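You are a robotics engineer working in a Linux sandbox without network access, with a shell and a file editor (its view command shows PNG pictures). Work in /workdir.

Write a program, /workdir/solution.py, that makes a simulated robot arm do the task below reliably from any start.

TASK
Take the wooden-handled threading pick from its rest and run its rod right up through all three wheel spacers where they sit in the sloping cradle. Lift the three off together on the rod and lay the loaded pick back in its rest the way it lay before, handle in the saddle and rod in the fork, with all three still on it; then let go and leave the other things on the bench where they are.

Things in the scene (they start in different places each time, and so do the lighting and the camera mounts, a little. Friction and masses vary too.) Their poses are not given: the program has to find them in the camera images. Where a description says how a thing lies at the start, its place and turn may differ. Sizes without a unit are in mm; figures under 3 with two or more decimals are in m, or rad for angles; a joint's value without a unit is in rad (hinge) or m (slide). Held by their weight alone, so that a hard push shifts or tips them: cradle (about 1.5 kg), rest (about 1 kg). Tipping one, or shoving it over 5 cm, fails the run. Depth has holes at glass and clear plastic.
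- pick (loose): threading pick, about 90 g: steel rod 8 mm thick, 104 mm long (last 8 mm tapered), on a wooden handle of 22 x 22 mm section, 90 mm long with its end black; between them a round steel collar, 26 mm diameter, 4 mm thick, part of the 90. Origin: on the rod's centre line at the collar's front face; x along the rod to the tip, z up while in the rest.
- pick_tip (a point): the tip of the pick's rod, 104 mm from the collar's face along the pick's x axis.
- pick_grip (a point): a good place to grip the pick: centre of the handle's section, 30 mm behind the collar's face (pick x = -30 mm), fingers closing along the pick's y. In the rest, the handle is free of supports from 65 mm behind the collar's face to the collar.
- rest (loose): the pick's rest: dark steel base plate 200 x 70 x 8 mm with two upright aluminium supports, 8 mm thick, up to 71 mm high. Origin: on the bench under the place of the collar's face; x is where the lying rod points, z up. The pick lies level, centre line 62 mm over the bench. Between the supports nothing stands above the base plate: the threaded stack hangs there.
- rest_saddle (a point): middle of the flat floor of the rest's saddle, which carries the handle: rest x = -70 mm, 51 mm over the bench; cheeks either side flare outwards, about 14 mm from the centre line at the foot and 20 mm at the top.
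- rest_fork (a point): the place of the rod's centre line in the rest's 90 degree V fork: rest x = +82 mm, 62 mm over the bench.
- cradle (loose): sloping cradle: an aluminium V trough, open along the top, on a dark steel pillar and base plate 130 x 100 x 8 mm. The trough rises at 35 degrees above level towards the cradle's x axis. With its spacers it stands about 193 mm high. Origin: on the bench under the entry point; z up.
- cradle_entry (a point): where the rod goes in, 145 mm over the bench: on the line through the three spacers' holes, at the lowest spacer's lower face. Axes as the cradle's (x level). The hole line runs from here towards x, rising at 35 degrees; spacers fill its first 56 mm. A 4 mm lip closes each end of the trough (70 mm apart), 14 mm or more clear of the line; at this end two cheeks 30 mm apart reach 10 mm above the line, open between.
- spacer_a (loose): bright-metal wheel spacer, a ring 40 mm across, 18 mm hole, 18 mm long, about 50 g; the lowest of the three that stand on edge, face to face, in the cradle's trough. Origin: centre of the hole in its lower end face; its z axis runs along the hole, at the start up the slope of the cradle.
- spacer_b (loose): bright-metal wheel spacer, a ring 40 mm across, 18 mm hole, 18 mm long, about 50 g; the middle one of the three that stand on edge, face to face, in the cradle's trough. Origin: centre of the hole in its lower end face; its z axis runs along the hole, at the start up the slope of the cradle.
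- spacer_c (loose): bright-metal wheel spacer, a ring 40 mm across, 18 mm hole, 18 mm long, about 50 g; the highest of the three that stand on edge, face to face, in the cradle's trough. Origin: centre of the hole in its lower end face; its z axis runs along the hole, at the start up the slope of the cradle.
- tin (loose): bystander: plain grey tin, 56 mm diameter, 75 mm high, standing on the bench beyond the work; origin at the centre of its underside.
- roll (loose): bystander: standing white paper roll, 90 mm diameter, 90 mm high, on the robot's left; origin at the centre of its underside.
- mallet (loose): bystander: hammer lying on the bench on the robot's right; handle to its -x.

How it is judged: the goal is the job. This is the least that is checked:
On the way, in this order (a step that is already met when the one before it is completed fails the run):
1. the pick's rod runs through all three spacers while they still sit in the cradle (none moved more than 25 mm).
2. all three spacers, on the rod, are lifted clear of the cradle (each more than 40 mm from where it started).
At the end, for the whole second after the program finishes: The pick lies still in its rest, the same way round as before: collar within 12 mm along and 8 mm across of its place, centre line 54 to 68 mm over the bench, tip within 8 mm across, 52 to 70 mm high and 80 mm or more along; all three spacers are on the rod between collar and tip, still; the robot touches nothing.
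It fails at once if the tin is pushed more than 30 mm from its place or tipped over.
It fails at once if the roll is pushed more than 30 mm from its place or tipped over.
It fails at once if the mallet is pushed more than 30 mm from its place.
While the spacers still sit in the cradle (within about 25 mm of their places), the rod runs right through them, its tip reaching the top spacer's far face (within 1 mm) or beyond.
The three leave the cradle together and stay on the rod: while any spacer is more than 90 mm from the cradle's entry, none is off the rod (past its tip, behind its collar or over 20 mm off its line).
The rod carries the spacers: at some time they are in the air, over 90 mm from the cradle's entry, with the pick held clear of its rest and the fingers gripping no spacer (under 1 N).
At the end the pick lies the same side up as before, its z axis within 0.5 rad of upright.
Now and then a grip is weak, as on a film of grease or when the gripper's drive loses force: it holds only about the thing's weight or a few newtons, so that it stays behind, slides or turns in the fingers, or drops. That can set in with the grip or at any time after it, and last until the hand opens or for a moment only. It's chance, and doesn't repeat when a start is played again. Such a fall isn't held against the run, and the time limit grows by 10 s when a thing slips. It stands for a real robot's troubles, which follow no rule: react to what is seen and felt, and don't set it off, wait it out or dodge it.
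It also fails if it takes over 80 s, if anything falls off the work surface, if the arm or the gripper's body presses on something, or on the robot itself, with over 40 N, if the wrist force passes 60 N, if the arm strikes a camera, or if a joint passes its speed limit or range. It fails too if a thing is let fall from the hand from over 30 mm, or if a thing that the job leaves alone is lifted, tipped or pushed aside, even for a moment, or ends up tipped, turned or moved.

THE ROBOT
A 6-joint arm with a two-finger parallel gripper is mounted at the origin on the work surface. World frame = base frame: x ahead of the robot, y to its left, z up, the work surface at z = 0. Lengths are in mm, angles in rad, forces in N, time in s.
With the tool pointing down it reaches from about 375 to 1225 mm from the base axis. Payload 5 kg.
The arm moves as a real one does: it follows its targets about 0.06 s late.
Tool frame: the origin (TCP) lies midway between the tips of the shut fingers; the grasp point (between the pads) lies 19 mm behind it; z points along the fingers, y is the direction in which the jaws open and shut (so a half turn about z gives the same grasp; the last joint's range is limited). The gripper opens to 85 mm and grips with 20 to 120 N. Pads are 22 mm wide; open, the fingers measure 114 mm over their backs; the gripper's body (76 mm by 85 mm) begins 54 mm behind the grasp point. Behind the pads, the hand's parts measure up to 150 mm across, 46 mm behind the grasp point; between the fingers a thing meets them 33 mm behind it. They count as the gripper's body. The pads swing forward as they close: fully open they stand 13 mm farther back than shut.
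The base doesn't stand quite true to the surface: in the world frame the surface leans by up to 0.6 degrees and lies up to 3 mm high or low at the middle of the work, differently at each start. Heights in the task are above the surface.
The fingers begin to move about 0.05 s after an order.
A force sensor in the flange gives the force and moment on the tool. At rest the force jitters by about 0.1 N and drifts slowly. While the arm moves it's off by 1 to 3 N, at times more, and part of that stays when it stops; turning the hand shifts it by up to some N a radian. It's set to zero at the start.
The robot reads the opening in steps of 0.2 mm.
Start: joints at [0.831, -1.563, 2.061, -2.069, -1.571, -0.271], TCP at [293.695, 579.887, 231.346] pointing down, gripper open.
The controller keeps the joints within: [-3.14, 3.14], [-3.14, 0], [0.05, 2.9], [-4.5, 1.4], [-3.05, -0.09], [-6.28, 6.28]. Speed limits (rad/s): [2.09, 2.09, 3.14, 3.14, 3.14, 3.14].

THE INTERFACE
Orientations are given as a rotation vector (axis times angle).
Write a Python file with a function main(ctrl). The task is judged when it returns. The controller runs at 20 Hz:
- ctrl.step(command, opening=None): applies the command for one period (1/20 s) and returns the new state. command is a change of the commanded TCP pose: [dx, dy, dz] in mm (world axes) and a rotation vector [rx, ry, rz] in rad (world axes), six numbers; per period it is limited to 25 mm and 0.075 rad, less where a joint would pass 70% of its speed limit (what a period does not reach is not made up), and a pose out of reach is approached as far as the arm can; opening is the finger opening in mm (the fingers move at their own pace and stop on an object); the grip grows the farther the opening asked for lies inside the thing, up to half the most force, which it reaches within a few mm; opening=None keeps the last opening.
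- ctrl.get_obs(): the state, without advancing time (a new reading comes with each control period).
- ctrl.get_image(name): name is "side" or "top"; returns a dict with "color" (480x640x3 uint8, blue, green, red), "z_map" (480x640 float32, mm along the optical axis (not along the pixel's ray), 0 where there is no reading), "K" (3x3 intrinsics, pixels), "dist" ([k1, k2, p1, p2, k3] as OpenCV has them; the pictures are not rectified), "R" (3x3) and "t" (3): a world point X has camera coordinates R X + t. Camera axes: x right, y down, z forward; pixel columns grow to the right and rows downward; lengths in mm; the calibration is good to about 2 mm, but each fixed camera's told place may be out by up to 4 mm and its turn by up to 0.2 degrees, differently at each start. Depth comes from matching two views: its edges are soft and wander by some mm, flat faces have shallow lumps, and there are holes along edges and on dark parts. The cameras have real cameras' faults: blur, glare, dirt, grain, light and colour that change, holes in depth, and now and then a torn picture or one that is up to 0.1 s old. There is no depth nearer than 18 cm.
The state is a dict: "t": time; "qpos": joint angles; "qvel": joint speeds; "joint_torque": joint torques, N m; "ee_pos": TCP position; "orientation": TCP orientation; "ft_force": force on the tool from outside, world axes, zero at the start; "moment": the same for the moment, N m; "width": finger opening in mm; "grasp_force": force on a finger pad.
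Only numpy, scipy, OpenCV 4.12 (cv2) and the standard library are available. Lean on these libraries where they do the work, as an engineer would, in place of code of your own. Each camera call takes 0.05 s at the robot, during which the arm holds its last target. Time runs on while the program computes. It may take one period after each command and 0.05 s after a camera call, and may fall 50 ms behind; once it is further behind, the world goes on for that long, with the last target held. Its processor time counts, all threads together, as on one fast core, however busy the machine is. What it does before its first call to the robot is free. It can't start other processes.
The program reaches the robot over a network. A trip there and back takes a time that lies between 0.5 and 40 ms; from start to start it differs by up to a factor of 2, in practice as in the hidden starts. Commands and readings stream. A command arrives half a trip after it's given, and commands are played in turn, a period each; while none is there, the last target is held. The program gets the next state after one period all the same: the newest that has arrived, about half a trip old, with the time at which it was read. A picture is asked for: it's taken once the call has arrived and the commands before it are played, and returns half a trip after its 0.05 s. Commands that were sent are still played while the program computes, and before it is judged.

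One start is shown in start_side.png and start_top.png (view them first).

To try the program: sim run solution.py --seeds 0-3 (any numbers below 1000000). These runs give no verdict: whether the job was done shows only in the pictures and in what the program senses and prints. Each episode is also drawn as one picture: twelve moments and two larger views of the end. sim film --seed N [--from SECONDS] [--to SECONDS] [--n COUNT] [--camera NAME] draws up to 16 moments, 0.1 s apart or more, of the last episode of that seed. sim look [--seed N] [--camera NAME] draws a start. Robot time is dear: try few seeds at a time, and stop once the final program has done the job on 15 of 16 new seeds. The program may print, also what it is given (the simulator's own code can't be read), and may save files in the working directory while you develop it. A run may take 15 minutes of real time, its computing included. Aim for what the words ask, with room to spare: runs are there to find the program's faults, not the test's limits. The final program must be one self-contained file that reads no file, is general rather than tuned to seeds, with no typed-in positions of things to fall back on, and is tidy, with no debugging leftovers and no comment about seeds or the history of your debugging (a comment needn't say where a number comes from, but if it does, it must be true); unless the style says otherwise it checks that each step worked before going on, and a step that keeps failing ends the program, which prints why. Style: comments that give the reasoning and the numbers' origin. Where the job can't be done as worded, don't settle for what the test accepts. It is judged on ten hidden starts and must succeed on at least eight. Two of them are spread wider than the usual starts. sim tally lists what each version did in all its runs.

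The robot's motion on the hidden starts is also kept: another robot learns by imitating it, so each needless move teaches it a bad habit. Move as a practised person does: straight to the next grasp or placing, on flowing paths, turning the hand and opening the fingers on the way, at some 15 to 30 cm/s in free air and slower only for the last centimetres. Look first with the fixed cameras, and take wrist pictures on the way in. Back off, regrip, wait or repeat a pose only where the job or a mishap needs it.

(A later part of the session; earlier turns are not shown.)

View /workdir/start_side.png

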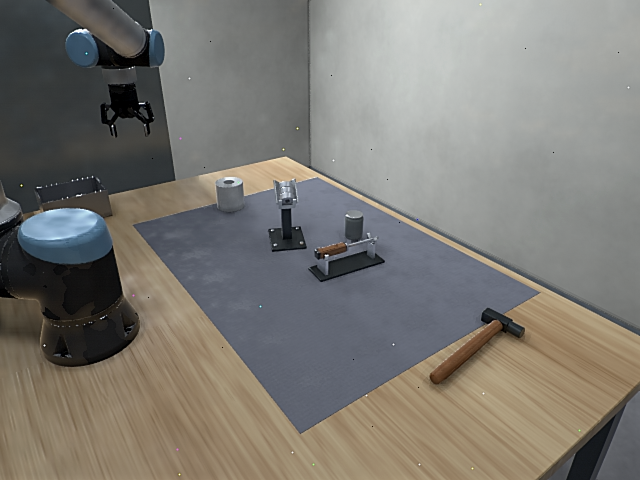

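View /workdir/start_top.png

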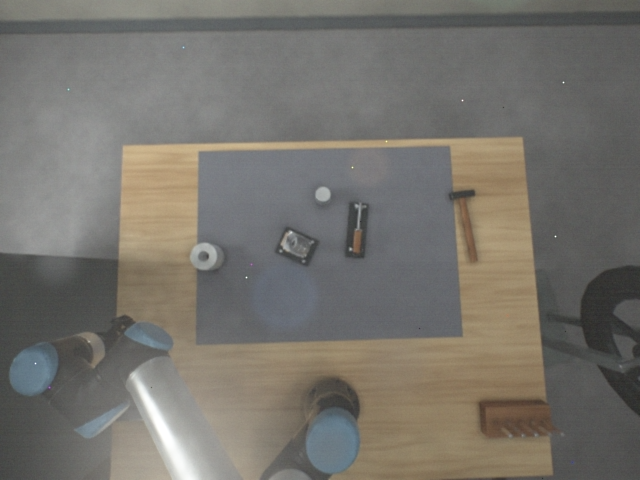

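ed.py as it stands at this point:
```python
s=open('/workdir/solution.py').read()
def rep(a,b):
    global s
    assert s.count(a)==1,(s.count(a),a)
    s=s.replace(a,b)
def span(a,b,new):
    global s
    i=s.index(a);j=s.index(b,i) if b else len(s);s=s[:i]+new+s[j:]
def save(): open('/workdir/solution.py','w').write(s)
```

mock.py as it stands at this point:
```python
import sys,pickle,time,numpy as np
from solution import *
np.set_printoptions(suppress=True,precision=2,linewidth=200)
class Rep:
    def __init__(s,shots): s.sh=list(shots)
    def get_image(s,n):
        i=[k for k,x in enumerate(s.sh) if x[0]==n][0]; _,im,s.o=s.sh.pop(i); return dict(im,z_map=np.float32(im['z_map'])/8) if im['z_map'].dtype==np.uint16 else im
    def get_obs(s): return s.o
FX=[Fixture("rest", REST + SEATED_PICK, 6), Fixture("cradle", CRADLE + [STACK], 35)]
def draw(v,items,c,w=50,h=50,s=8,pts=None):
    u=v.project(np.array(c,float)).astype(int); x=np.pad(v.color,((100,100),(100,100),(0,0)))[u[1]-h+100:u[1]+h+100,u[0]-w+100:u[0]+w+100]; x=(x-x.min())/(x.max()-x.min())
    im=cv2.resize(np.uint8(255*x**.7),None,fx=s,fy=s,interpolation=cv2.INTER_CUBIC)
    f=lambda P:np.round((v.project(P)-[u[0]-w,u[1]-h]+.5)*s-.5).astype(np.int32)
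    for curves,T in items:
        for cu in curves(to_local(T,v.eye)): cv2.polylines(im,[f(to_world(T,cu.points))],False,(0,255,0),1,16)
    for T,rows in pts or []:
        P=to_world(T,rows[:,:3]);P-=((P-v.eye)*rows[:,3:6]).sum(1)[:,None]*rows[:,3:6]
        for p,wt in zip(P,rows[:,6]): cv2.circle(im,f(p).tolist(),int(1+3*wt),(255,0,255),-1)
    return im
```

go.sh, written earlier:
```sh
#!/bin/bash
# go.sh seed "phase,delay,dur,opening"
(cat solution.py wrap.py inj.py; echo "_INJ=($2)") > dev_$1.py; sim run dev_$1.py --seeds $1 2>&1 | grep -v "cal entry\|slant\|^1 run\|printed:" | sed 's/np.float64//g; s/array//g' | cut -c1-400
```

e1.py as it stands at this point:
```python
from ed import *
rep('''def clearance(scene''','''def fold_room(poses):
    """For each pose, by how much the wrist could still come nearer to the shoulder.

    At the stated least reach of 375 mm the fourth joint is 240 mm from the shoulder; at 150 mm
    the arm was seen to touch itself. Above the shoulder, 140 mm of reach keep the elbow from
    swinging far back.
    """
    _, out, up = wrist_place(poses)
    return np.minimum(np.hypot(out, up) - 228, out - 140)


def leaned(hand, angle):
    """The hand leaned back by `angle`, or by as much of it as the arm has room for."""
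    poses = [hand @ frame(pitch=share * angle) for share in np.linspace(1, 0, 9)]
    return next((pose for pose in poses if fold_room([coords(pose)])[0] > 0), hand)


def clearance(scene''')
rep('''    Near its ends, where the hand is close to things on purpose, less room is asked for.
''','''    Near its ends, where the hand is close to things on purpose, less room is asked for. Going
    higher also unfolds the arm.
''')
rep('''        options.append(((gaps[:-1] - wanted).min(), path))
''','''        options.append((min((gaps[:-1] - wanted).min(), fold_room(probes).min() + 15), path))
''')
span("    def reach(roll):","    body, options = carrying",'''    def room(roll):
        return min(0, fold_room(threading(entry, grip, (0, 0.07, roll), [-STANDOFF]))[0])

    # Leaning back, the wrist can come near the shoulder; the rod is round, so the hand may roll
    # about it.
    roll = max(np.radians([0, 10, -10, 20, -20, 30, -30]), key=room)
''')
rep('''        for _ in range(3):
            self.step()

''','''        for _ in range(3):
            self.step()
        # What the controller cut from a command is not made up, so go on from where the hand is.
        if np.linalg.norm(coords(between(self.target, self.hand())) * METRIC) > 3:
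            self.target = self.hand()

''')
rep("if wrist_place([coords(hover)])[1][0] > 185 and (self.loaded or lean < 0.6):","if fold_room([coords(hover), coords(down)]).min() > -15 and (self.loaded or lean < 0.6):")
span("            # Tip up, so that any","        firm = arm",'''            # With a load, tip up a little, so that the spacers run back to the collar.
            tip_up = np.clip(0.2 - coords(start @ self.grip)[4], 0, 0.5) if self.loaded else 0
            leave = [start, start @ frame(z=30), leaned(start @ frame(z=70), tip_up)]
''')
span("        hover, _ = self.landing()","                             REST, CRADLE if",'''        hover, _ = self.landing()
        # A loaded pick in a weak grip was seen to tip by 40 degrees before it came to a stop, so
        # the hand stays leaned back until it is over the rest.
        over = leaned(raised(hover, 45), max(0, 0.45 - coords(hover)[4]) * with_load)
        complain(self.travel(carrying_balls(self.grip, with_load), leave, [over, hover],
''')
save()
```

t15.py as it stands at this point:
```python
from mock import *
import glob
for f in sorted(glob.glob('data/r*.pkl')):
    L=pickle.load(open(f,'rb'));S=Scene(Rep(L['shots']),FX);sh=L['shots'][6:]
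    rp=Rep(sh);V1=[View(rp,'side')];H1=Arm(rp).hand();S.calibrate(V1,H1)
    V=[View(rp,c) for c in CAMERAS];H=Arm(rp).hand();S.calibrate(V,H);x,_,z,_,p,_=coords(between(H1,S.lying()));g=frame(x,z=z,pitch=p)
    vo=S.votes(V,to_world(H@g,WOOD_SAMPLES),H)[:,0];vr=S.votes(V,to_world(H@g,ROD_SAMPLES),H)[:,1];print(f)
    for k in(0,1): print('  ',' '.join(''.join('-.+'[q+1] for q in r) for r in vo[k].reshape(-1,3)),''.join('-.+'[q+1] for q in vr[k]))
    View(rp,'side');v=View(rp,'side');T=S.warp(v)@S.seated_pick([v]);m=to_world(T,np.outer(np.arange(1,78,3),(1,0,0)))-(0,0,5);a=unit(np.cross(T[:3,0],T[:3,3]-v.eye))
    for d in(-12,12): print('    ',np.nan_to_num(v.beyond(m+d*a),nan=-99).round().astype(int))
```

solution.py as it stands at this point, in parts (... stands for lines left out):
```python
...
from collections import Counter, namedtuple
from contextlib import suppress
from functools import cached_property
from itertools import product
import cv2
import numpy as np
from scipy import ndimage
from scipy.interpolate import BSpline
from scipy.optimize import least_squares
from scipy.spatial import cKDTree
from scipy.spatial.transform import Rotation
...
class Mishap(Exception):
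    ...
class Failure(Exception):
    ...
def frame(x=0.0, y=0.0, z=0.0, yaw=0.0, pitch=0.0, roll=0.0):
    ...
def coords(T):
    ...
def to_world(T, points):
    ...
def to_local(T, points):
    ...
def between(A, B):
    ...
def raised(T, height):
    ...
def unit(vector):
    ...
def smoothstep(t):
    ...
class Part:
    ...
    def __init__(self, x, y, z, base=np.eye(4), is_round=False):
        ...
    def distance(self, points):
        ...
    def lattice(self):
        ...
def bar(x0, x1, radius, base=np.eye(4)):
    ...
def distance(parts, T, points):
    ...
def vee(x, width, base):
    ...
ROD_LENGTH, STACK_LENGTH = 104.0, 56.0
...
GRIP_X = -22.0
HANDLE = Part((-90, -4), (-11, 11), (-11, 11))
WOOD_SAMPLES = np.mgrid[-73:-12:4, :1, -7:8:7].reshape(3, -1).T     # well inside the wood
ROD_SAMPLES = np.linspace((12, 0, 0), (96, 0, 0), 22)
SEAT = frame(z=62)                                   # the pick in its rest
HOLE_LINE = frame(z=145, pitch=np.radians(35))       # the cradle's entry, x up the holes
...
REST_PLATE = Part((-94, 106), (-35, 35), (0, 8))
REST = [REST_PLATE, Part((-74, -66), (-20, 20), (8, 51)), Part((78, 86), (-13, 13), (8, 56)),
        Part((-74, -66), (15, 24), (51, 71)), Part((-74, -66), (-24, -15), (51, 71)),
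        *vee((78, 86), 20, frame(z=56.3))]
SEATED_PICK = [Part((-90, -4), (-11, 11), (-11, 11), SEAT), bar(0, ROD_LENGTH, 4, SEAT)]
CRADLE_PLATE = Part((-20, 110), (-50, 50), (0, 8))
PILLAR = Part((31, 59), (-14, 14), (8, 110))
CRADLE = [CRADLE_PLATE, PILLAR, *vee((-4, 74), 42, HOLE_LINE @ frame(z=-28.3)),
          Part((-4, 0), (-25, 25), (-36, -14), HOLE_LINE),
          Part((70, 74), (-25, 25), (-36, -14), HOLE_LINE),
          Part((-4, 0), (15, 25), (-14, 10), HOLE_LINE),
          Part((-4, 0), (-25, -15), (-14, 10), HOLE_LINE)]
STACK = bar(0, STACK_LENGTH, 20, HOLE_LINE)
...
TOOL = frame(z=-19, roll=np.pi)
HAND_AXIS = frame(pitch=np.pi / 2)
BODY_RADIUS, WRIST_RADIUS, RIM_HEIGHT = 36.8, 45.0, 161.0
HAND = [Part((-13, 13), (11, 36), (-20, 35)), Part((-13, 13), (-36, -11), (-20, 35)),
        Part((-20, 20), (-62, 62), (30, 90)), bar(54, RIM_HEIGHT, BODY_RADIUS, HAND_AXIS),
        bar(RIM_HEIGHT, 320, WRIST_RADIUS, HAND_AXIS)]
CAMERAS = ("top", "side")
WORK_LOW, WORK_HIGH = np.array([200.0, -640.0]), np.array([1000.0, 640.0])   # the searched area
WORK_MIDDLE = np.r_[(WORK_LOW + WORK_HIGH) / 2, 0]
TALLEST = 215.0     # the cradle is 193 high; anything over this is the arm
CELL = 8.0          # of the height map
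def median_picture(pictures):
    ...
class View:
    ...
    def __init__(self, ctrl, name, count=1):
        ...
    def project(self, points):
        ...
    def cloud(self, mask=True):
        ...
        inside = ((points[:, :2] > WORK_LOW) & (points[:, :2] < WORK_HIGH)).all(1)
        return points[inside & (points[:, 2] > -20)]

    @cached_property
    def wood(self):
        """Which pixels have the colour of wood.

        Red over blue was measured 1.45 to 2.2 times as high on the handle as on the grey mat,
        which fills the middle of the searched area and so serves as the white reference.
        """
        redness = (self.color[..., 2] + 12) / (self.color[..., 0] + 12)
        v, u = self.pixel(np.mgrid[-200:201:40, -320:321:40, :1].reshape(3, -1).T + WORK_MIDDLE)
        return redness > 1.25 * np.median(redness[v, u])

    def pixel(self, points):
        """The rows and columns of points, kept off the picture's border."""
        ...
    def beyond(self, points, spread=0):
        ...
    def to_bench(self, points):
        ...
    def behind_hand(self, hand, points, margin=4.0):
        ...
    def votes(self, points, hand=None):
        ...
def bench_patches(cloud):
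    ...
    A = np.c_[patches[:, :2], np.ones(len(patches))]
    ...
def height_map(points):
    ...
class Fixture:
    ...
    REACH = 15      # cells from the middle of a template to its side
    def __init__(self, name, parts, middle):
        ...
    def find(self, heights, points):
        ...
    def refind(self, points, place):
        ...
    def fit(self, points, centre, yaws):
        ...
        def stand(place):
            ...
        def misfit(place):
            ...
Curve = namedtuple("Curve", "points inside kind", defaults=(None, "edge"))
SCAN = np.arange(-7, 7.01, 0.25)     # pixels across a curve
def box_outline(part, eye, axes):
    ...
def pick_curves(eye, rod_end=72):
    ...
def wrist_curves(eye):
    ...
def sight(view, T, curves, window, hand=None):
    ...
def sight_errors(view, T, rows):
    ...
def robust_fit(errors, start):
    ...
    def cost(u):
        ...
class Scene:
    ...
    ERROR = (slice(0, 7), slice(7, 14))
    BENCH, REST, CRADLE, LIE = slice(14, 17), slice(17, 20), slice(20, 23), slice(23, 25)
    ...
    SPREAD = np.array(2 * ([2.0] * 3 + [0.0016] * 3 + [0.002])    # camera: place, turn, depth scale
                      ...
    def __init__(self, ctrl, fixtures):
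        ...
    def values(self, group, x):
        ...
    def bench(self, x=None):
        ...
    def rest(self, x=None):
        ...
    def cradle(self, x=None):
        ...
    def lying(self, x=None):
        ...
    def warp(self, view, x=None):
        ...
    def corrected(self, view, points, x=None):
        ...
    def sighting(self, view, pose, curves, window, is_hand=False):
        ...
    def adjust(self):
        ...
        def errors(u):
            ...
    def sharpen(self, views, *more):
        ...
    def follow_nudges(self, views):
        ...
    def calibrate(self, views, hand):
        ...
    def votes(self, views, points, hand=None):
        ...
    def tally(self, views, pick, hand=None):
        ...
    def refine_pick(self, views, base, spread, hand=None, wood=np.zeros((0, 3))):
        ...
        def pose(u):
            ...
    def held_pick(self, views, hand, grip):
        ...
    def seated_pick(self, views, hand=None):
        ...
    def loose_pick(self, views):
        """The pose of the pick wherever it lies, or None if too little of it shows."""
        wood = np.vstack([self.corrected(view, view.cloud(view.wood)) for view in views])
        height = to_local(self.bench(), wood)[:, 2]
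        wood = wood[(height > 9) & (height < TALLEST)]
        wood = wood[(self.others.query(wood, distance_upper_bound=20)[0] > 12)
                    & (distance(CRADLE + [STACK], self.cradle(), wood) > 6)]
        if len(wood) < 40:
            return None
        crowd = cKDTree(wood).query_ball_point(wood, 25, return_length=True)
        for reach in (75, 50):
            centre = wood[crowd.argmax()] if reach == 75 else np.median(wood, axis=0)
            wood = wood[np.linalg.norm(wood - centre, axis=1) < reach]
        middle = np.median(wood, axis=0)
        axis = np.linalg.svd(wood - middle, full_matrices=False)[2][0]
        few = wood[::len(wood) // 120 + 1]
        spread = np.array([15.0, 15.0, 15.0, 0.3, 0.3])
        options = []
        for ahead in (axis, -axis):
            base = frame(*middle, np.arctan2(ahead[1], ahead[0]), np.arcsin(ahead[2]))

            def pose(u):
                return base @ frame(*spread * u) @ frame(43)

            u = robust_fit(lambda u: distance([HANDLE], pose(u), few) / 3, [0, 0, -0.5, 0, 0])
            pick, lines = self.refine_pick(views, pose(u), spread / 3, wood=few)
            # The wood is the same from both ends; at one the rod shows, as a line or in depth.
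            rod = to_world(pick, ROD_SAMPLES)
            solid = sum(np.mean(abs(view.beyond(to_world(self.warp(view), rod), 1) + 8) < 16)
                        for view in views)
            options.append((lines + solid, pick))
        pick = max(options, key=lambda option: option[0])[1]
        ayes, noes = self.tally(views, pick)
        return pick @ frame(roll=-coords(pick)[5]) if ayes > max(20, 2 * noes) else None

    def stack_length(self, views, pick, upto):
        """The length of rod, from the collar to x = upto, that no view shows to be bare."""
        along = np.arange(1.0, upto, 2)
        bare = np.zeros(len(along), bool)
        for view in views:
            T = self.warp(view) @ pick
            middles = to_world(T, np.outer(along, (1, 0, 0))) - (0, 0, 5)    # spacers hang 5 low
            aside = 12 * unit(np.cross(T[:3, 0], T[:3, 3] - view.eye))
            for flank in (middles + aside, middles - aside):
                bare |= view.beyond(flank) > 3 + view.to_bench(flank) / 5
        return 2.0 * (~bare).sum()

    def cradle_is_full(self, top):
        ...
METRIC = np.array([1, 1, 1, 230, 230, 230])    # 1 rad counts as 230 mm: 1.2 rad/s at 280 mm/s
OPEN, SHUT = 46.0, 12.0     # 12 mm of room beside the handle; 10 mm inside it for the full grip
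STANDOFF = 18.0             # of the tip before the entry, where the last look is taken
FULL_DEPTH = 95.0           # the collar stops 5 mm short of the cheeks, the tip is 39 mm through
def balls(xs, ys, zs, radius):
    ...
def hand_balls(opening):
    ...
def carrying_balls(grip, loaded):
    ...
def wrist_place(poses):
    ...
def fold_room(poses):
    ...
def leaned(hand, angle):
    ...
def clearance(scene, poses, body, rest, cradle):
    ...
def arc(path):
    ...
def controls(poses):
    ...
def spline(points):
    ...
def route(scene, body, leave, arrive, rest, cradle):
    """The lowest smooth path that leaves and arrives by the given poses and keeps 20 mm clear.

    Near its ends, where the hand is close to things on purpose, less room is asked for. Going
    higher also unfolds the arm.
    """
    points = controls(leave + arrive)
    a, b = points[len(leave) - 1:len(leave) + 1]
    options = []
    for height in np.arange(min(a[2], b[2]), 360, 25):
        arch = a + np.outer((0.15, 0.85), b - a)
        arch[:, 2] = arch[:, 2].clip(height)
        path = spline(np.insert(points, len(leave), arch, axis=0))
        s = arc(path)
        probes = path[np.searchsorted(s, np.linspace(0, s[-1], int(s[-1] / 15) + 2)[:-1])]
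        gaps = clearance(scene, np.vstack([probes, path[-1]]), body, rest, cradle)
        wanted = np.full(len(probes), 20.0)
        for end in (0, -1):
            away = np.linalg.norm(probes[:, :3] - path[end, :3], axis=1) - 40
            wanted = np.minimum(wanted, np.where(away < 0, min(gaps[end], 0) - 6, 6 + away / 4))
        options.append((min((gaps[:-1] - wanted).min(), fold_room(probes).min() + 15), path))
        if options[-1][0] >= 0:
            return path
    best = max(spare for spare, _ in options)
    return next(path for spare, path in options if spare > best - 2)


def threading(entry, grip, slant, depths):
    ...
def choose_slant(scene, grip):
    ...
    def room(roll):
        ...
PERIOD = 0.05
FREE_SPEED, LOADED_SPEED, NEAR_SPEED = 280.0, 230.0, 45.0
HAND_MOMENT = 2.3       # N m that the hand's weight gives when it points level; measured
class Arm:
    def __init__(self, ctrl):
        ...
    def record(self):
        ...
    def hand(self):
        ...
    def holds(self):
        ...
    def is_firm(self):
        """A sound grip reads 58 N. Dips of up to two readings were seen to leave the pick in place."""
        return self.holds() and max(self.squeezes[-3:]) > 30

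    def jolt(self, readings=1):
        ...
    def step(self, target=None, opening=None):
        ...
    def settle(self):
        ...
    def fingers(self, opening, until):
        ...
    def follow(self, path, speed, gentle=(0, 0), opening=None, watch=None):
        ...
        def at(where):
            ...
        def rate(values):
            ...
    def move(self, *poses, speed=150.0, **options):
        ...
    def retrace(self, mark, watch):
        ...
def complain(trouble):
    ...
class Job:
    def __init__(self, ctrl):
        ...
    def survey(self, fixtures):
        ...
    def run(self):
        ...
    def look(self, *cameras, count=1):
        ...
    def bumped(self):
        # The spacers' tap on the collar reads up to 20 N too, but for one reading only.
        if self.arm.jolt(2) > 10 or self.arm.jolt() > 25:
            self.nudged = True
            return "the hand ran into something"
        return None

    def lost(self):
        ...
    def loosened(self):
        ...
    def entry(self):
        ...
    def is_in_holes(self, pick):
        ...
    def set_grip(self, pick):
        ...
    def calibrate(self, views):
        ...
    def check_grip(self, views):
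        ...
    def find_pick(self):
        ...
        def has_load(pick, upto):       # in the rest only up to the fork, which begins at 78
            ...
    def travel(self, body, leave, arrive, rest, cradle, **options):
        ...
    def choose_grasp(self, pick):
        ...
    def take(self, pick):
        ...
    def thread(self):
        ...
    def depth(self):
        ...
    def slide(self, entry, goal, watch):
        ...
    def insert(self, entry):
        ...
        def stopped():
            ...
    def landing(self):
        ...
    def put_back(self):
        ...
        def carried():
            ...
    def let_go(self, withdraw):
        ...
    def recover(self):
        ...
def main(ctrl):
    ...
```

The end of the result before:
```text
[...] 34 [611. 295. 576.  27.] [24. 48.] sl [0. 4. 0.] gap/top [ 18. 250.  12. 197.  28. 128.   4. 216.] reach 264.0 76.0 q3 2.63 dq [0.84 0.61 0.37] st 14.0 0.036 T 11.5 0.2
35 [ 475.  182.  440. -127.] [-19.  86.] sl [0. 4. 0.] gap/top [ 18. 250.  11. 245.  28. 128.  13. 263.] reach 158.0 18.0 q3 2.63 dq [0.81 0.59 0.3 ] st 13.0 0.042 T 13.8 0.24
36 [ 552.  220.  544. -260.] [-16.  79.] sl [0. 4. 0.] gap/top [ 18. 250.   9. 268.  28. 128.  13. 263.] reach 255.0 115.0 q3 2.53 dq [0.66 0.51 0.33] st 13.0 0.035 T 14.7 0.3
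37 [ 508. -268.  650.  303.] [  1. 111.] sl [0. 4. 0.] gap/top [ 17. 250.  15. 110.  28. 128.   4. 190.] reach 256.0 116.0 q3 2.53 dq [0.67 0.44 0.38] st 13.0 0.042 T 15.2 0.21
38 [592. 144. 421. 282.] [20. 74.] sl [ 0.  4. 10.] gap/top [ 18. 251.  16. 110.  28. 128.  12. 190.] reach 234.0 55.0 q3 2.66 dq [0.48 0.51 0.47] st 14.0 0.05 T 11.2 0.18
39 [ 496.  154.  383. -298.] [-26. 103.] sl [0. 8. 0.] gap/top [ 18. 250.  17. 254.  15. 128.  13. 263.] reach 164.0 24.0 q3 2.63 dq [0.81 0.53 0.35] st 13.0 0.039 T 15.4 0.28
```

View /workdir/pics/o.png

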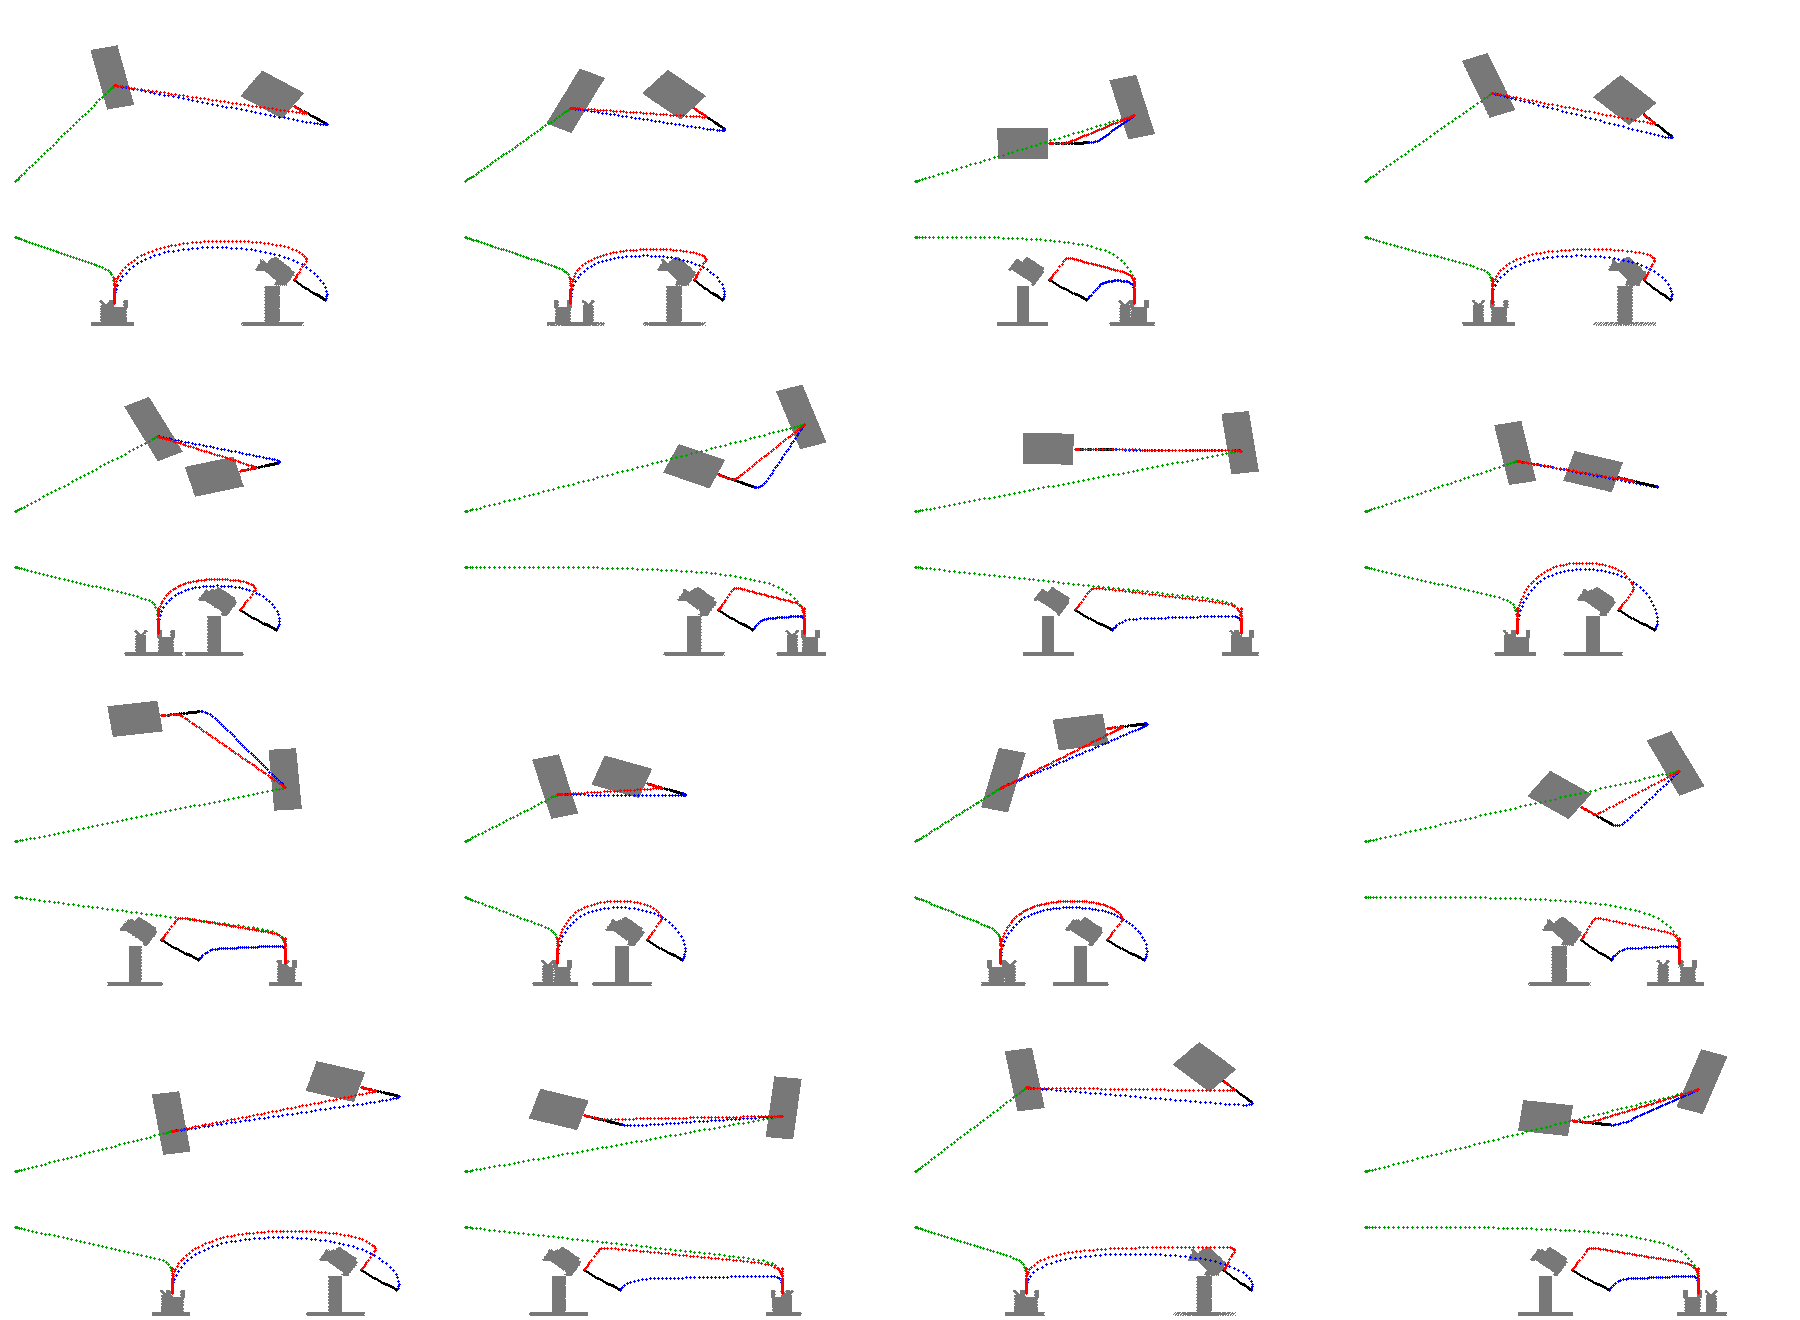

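```bash
cd /workdir && cat > e1.py <<'E'
from ed import *
rep('''        options.append((min((gaps[:-1] - wanted).min(), fold_room(probes).min() + 15), path))
        if options[-1][0] >= 0:
            return path
    best = max(spare for spare, _ in options)
    return next(path for spare, path in options if spare > best - 2)
''','''        shortfall = max(0, (wanted - gaps[:-1]).max()) + max(0, -15 - fold_room(probes).min()) / 3
        if shortfall == 0:
            return path
        options.append((shortfall, path))
    least = min(shortfall for shortfall, _ in options)
    return next(path for shortfall, path in options if shortfall < least + 2)
''')
rep("np.arange(min(a[2], b[2]), 360, 25)","np.arange(min(a[2], b[2], 350), 360, 25)")
save()
E
python e1.py; ./go.sh 44 "'put_back',1.8,30,21.9"; ./go.sh 45 "'put_back',0.5,30,22.0"
```

```text
seed 44: ran (19.31 s, 1.55 s of it while the program computed)
  peaks (forces smoothed over 0.04 s; joint_speed as a share of its limit): {'wrist_N': 15.92, 'joint_speed': 0.47}
     INJECT ('put_back', 1.8, 30, 21.9) 12.05
    12.3 s: the grip went weak
      grip now [ 22.36   2.   -31.7 ] (np.int64(37), np.int64(2))
      grip now [ 18.65  -7.   -37.74] (np.int64(14), np.int64(2))
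     seated True []
     stack 68.0
    Done: the pick lies in its rest with the three spacers on its rod.
     dips [(12.15, 15), (12.2, 9), (12.25, 7), (12.3, 5), (12.35, 5), (12.4, 5), (12.45, 5), (12.5, 6), (12.93, 6), (12.98, 6), (13.03, 6), (13.08, 6)] 83
    LOG /workdir/data/r14364.pkl [('take', 0), ('cal', 4.0), ('cal', 8.2), ('insert', 8.2), ('put_back', 10.2), ('recover', 12.3), ('put_back', 12.5), ('let_go', 16.8), ('find_pick', 17.7)]
seed 44 drawn, picture: /workdir/pics/film_27_44.png
seed 45: ran (35.63 s, 3.57 s of it while the program computed)
  peaks (forces smoothed over 0.04 s; joint_speed as a share of its limit): {'wrist_N': 6.05, 'joint_speed': 0.39}
     INJECT ('put_back', 0.5, 30, 22.0) 10.9
    11.2 s: the grip went weak
      grip now [ 20.43 -18.05 -42.48] (np.int64(62), np.int64(0))
    12.5 s: the pick slipped out of the fingers
     seated False []
     seated False []
     loose [ 649.9  -392.04   11.91   -1.45   -0.02    0.  ] 0
     stack 46.0
     seated False []
     seated False []
     loose [303.31 175.45  13.29  -3.1   -0.08  -0.  ] 0
     stack 0.0
    Stopped: a spacer is neither in the cradle nor on the rod.
     dips [(11.0, 13), (11.05, 1), (11.1, 0), (11.15, 0), (11.2, 4), (11.25, 3), (11.3, 2), (11.64, 3), (11.69, 2), (11.74, 2), (11.79, 2), (11.84, 2)] 21
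    LOG /workdir/data/r6816.pkl [('take', 0), ('cal', 4.6), ('cal', 8.4), ('insert', 8.4), ('put_back', 10.4), ('recover', 11.2), ('put_back', 11.3), ('recover', 12.5), ('let_go', 12.5), ('find_pick', 12.7), ('take', 17.2), ('put_back', 23.9), ('let_go', 29.3), ('find_pick', 30.1)]
seed 45 drawn, picture: /workdir/pics/film_28_45.png
```

View /workdir/pics/film_28_45.png

View /workdir/pics/film_27_44.png

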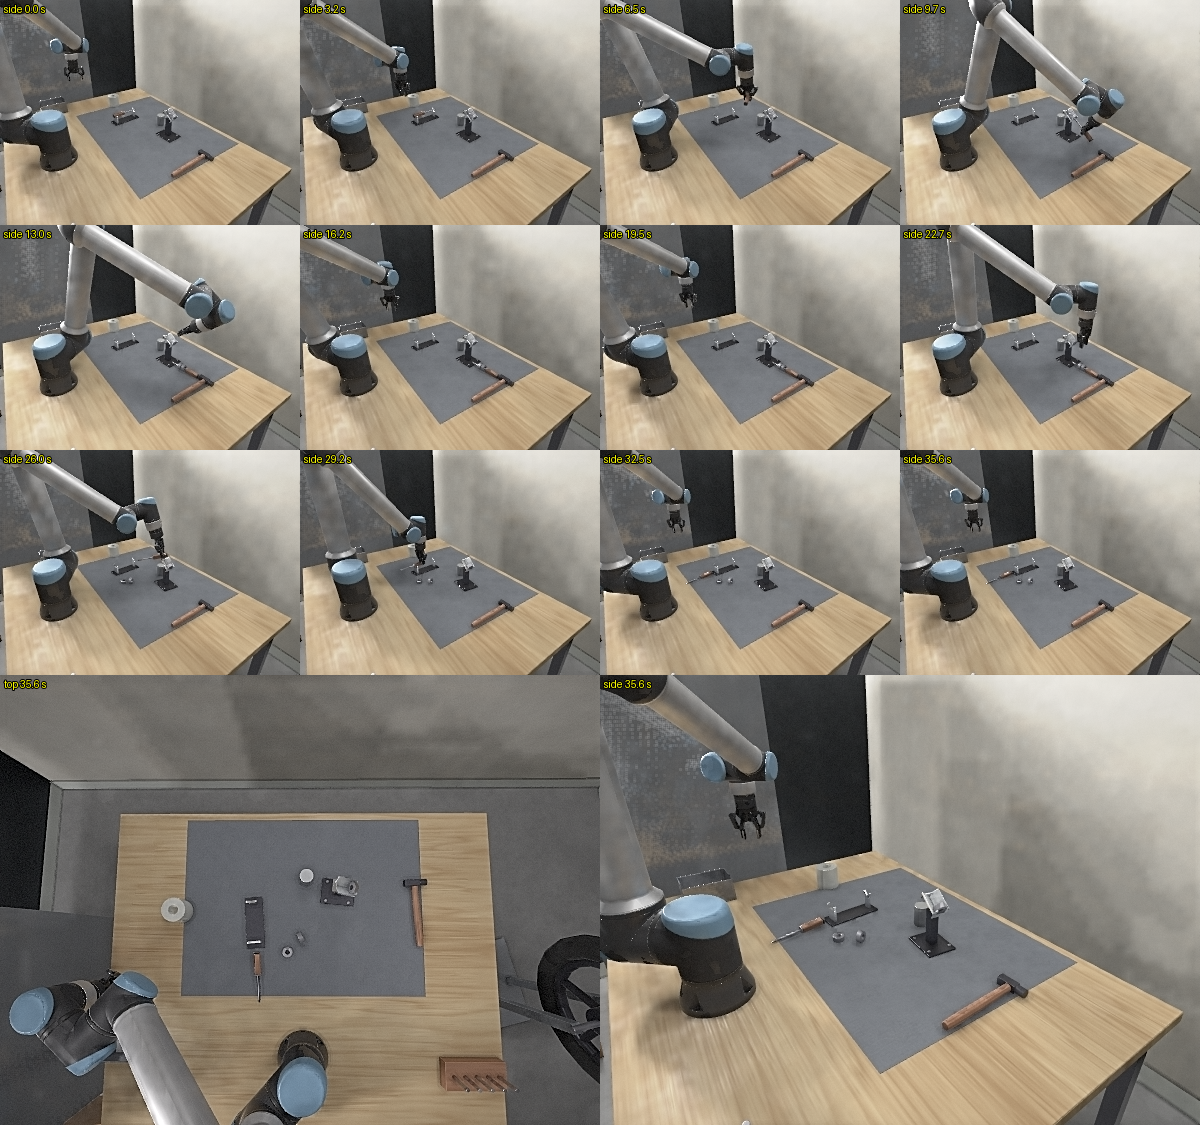

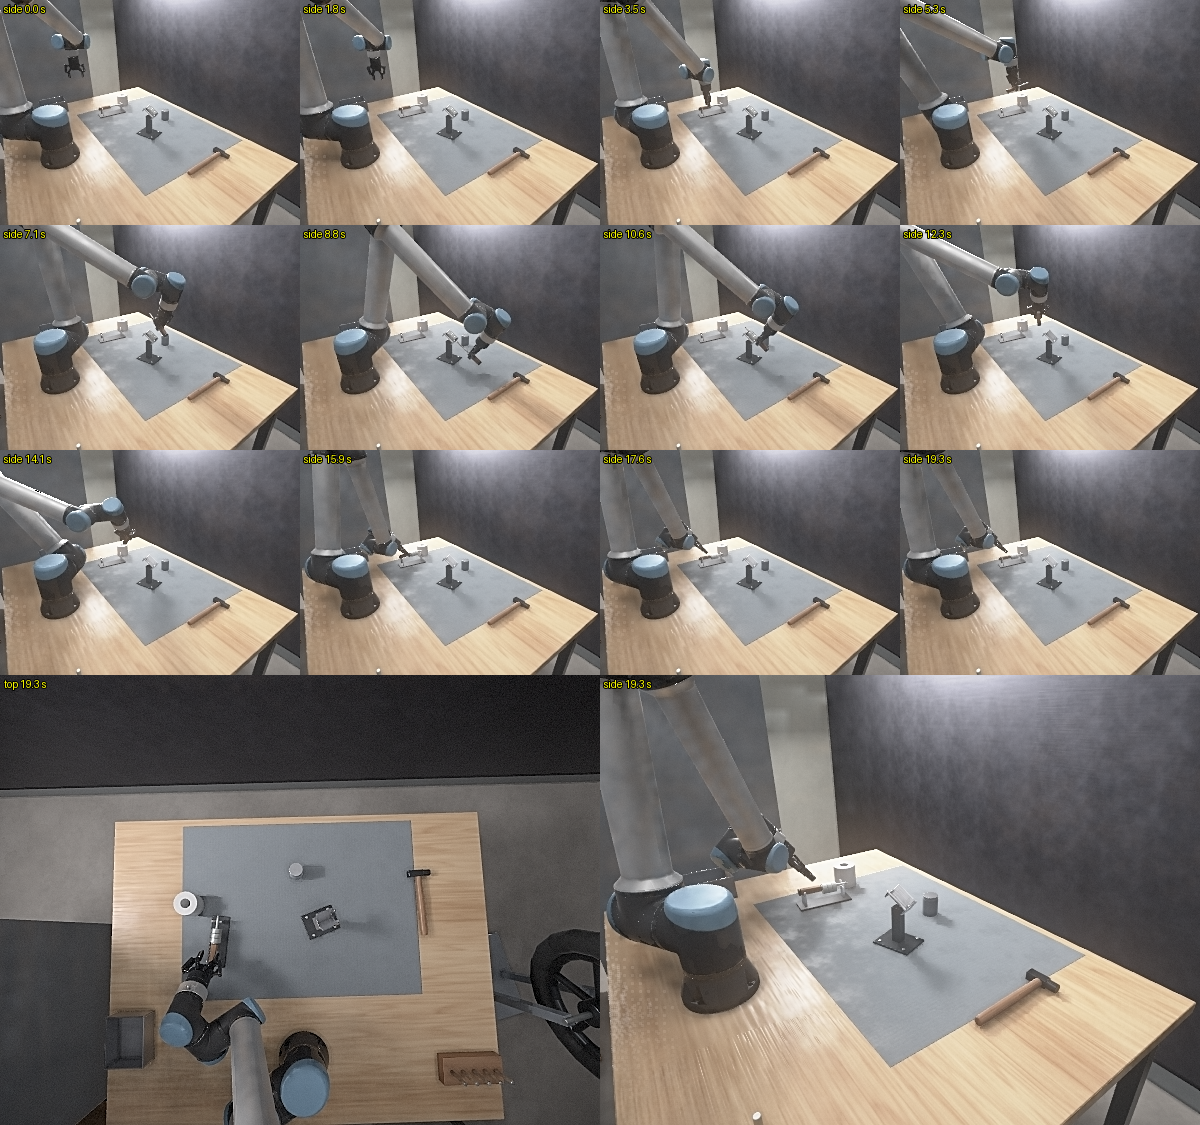

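```bash
cd /workdir && export OPENBLAS_NUM_THREADS=1; cat > t22.py <<'E'
from mock import *
import solution as so
def run(f,tmin):
    L=pickle.load(open(f,'rb'));S=Scene(Rep(L['shots']),FX)
    sh=[s for s in L['shots'] if s[2]['t']>tmin and np.hypot(*(s[2]['ee_pos'][:2]-(294,580)))<10][:6]
    rp=Rep(sh);V=[View(rp,n,3) for n in CAMERAS]
    rf=S.refine_pick;out=[]
    def g(*a,**k):
        r=rf(*a,**k);p=r[0];rod=to_world(p,ROD_SAMPLES);print('  ',coords(p),'lines',round(r[1],2),'solid',[np.mean(abs(v.beyond(to_world(S.warp(v),rod),1)+8)<16).round(2) for v in V],'stack',S.stack_length(V,p,104),S.tally(V,p));out.append(p);return r
    S.refine_pick=g;p=S.loose_pick(V);print(f,coords(p))
    ims=[draw(v,[],to_world(p,(-43,0,0)),70,55,3) for v in V]
    d=V[0].depth;u=V[0].project(to_world(p,(-43,0,0))).astype(int);x=d[u[1]-55:u[1]+55,u[0]-70:u[0]+70];x=np.uint8(np.clip((np.median(x)-x+10)*4,0,255)*(x>0));ims.append(cv2.applyColorMap(cv2.resize(x,None,fx=3,fy=3,interpolation=0),2))
    return np.hstack(ims)
cv2.imwrite('pics/o.png',np.vstack([run('data/r6816.pkl',12),run('data/r6816.pkl',30),run('data/r4860.pkl',10),run('data/r17920.pkl',5)]))
E
python t22.py
```

View /workdir/pics/o.png

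```text
   [ 639.07 -306.87   13.89    1.7     0.03   -0.  ] lines 0.5 solid [np.float64(0.5), np.float64(0.5)] stack 46.0 (np.int64(106), np.int64(0))
   [ 649.79 -392.51   11.87   -1.45   -0.02   -0.  ] lines 0.61 solid [np.float64(1.0), np.float64(0.86)] stack 52.0 (np.int64(98), np.int64(0))
data/r6816.pkl [ 649.79 -392.51   11.87   -1.45   -0.02    0.  ]
   [303.07 174.23  13.09  -3.1   -0.08   0.  ] lines 0.58 solid [np.float64(1.0), np.float64(1.0)] stack 0.0 (np.int64(140), np.int64(0))
   [389.12 177.33  21.1    0.03   0.11   0.  ] lines 0.39 solid [np.float64(0.23), np.float64(0.32)] stack 16.0 (np.int64(99), np.int64(29))
data/r6816.pkl [303.07 174.23  13.09  -3.1   -0.08   0.  ]
   [481.58  29.71  21.97  -2.47   0.1    0.  ] lines 0.12 solid [np.float64(0.0), np.float64(0.05)] stack 0.0 (np.int64(70), np.int64(60))
   [548.61  82.38  13.75   0.64  -0.1   -0.  ] lines 0.29 solid [np.float64(1.0), np.float64(0.41)] stack 24.0 (np.int64(93), np.int64(18))
data/r4860.pkl [548.61  82.38  13.75   0.64  -0.1    0.  ]
   [464.43 -75.08  23.73  -2.5    0.11   0.  ] lines 0.13 solid [np.float64(0.0), np.float64(0.09)] stack 0.0 (np.int64(72), np.int64(57))
   [532.77 -23.38  14.45   0.66  -0.1   -0.  ] lines 0.4 solid [np.float64(1.0), np.float64(0.73)] stack 24.0 (np.int64(91), np.int64(16))
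data/r17920.pkl [532.77 -23.38  14.45   0.66  -0.1   -0.  ]
```

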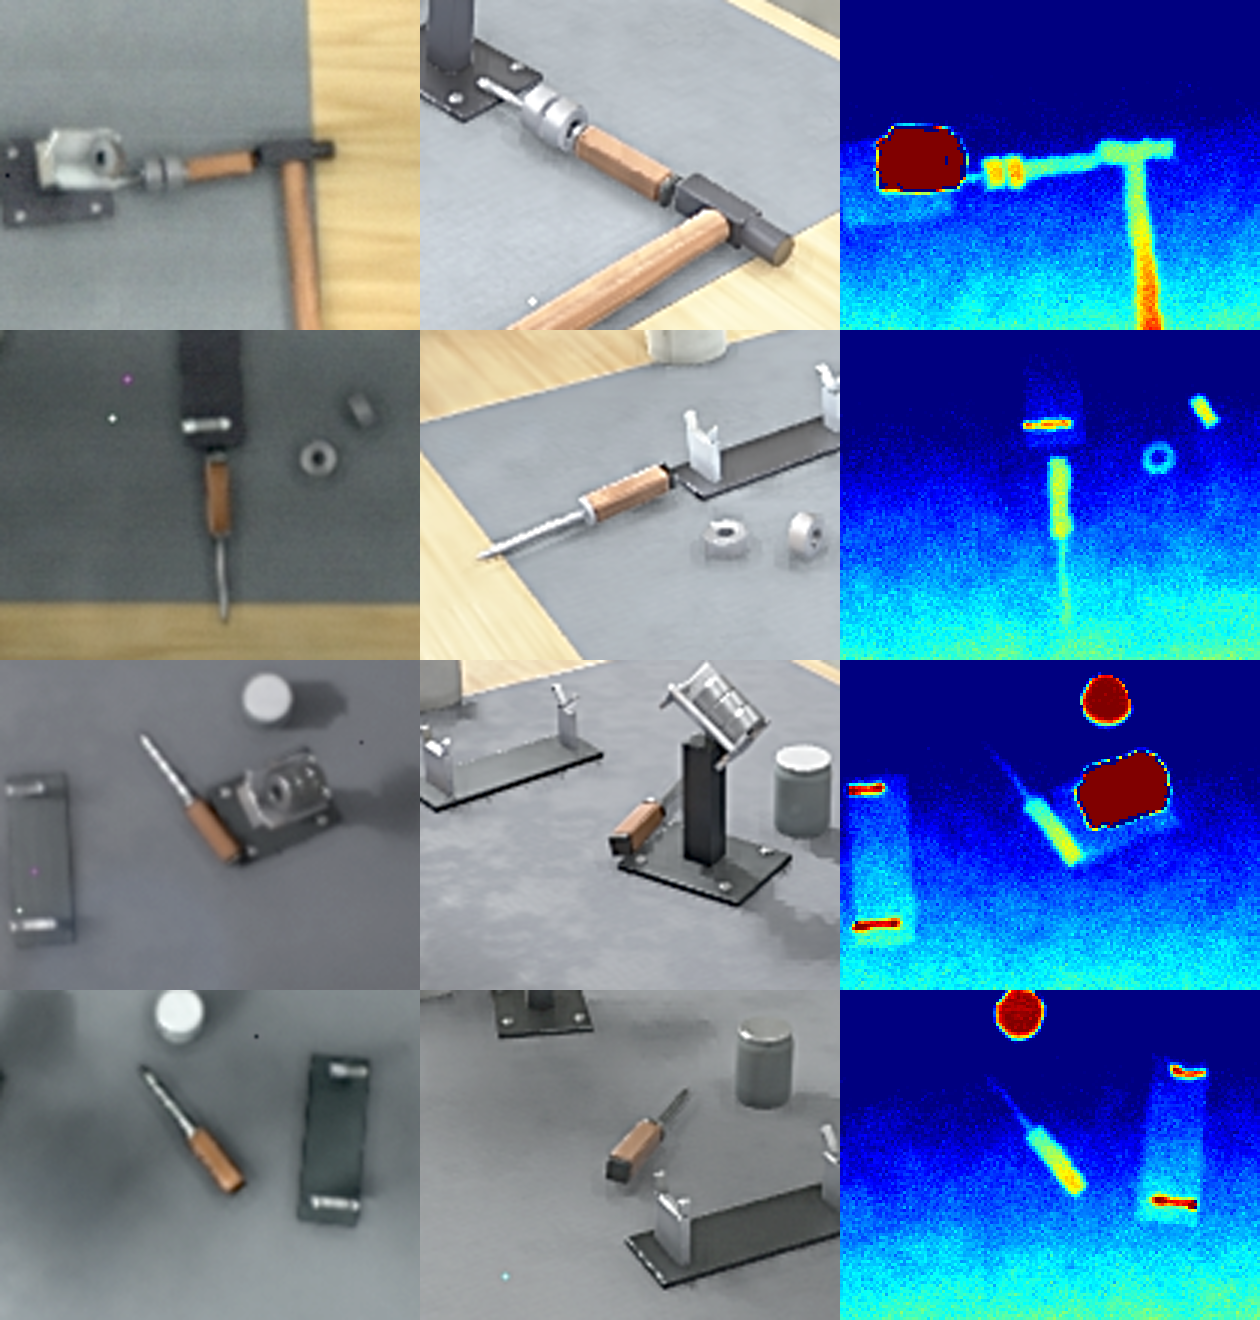

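```bash
cd /workdir && export OPENBLAS_NUM_THREADS=1; cat > e1.py <<'E'
from ed import *
span("            # The wood is the same from both ends","        pick = max(options",'''            # The wood is the same from both ends. At one the rod shows, as a line or in depth
            # where nothing stood before, and there the collar is brighter than the black end.
            rod = to_world(pick, ROD_SAMPLES)
            is_new = self.others.query(rod)[0] > 8
            score = lines * is_new.mean()
            for view in views:
                warp = self.warp(view)
                score += np.mean(is_new & (abs(view.beyond(to_world(warp, rod), 1) + 8) < 16))
                ends = view.pixel(to_world(warp @ pick, [(-1, 0, 10), (-86, 0, 10)]))
                collar, end = view.color[ends].sum(1) + 1
                score += (collar - end) / (collar + end)
            options.append((score, pick))
''')
save()
E
python e1.py; python t22.py | grep data; cat > t23.py <<'E'
from mock import *
import glob
for f in sorted(glob.glob('data/r*.pkl')):
    L=pickle.load(open(f,'rb'))
    if L['marks'][-1][0]!='find_pick' or len(L['shots'])>=40 or '6816' in f: continue
    S=Scene(Rep(L['shots']),FX);k=L['marks'][-1][2];rp=Rep(L['shots'][k:]);v=View(rp,'side');p=S.seated_pick([v],Arm(rp).hand())
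    if p is None: print(f,None);continue
    d=unit(to_local(p,v.eye));print(f,S.stack_length([v],p,76),d,'predicted extra',round(2*np.sqrt(400-144)*abs(d[0])/np.hypot(d[1],d[2]),1))
E
python t23.py
```

```text
data/r6816.pkl [ 639.07 -306.87   13.89    1.7     0.03   -0.  ]
data/r6816.pkl [303.07 174.23  13.09  -3.1   -0.08   0.  ]
data/r4860.pkl [548.61  82.38  13.75   0.64  -0.1    0.  ]
data/r17920.pkl [532.77 -23.38  14.45   0.66  -0.1   -0.  ]
data/r13797.pkl 72.0 [-0.56 -0.63  0.54] predicted extra 21.5
data/r14364.pkl 68.0 [-0.25 -0.88  0.4 ] predicted extra 8.3
data/r15644.pkl 60.0 [-0.16 -0.89  0.42] predicted extra 5.2
data/r17920.pkl 64.0 [-0.43 -0.74  0.52] predicted extra 15.4
data/r20424.pkl 76.0 [-0.64 -0.63  0.43] predicted extra 26.8
data/r21199.pkl 54.0 [-0.21 -0.88  0.44] predicted extra 6.8
data/r36175.pkl 76.0 [-0.53 -0.73  0.42] predicted extra 20.1
data/r5171.pkl 62.0 [-0.36 -0.8   0.47] predicted extra 12.5
data/r7871.pkl 70.0 [-0.53 -0.76  0.39] predicted extra 19.8
data/r9884.pkl 66.0 [-0.35 -0.81  0.46] predicted extra 12.1
```

```bash
cd /workdir && export OPENBLAS_NUM_THREADS=1; cat > e1.py <<'E'
from ed import *
rep('''        bare = np.zeros(len(along), bool)
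''','''        bare, skew = np.zeros(len(along), bool), 1.0
''')
rep('''        return 2.0 * (~bare).sum()
''','''            x, y, z = to_local(T, view.eye)
            skew = min(skew, abs(x) / np.hypot(y, z))
        # Seen askew, the spacers' end faces were measured to add about 28 mm times the tangent.
        return 2.0 * (~bare).sum() - 28 * skew
''')
rep('''        """The length of rod, from the collar to x = upto, that no view shows to be bare."""''','''        """The length of rod, from the collar to x = upto, that is covered by spacers."""''')
# true comments
rep('''        """A sound grip reads 58 N. Dips of up to two readings were seen to leave the pick in place."""''','''        """A sound grip reads 58 N. Dips of up to two readings pass, as they were seen to turn the
        pick by 5 degrees at most, which the looks and the feel for the entry deal with."""''')
rep('''        # The spacers' tap on the collar reads up to 20 N too, but for one reading only.
''','''        # One reading alone has to be higher, as the spacers tap on the collar when they are lifted.
''')
rep('''        Red over blue was measured 1.45 to 2.2 times as high on the handle as on the grey mat,
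        which fills the middle of the searched area and so serves as the white reference.
''','''        Red over blue was measured 1.45 to 2.2 times as high on the handle as on the grey mat,
        which fills the middle of the searched area and so serves as the white reference. The
        threshold lies about halfway from the mat to the palest handle.
''')
save()
E
python e1.py; python t23.py; awk 'length>100{print FILENAME":"FNR": "length}' solution.py; python -m pyflakes solution.py 2>&1 | head; sim run solution.py --seeds 1000-1003
```

```text
data/r13797.pkl 53.199887966725335 [-0.56 -0.63  0.54] predicted extra 21.5
data/r14364.pkl 60.76501522679326 [-0.25 -0.88  0.4 ] predicted extra 8.3
data/r15644.pkl 55.41434260826898 [-0.16 -0.89  0.42] predicted extra 5.2
data/r17920.pkl 50.501165711920144 [-0.43 -0.74  0.52] predicted extra 15.4
data/r20424.pkl 52.52392764480929 [-0.64 -0.63  0.43] predicted extra 26.8
data/r21199.pkl 48.03560363829592 [-0.21 -0.88  0.44] predicted extra 6.8
data/r36175.pkl 58.4174719418816 [-0.53 -0.73  0.42] predicted extra 20.1
data/r5171.pkl 51.059144878696806 [-0.36 -0.8   0.47] predicted extra 12.5
data/r7871.pkl 52.650252758969486 [-0.53 -0.76  0.39] predicted extra 19.8
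data/r9884.pkl 55.34358575698255 [-0.35 -0.81  0.46] predicted extra 12.1
solution.py:368: 101
solution.py:445: 101
solution.py:1007: 101
solution.py:1065: 101
solution.py:1085: 101
seed 1000: ran (17.04 s, 2.77 s of it while the program computed)
  peaks (forces smoothed over 0.04 s; joint_speed as a share of its limit): {'wrist_N': 4.32, 'joint_speed': 0.38}
  printed:
    Done: the pick lies in its rest with the three spacers on its rod.
seed 1001: ran (17.98 s, 0.95 s of it while the program computed)
  peaks (forces smoothed over 0.04 s; joint_speed as a share of its limit): {'wrist_N': 4.44, 'joint_speed': 0.4}
  printed:
    Done: the pick lies in its rest with the three spacers on its rod.
seed 1002: ran (17.0 s, 1.41 s of it while the program computed)
  peaks (forces smoothed over 0.04 s; joint_speed as a share of its limit): {'wrist_N': 4.72, 'joint_speed': 0.38}
  printed:
    Done: the pick lies in its rest with the three spacers on its rod.
seed 1003: ran (18.74 s, 1.82 s of it while the program computed)
  peaks (forces smoothed over 0.04 s; joint_speed as a share of its limit): {'wrist_N': 4.65, 'joint_speed': 0.35}
  printed:
    Done: the pick lies in its rest with the three spacers on its rod.
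seed 1000 drawn, picture: /workdir/pics/film_32_1000.png
seed 1001 drawn, picture: /workdir/pics/film_32_1001.png
seed 1002 drawn, picture: /workdir/pics/film_32_1002.png
seed 1003 drawn, picture: /workdir/pics/film_32_1003.png
4 run
```

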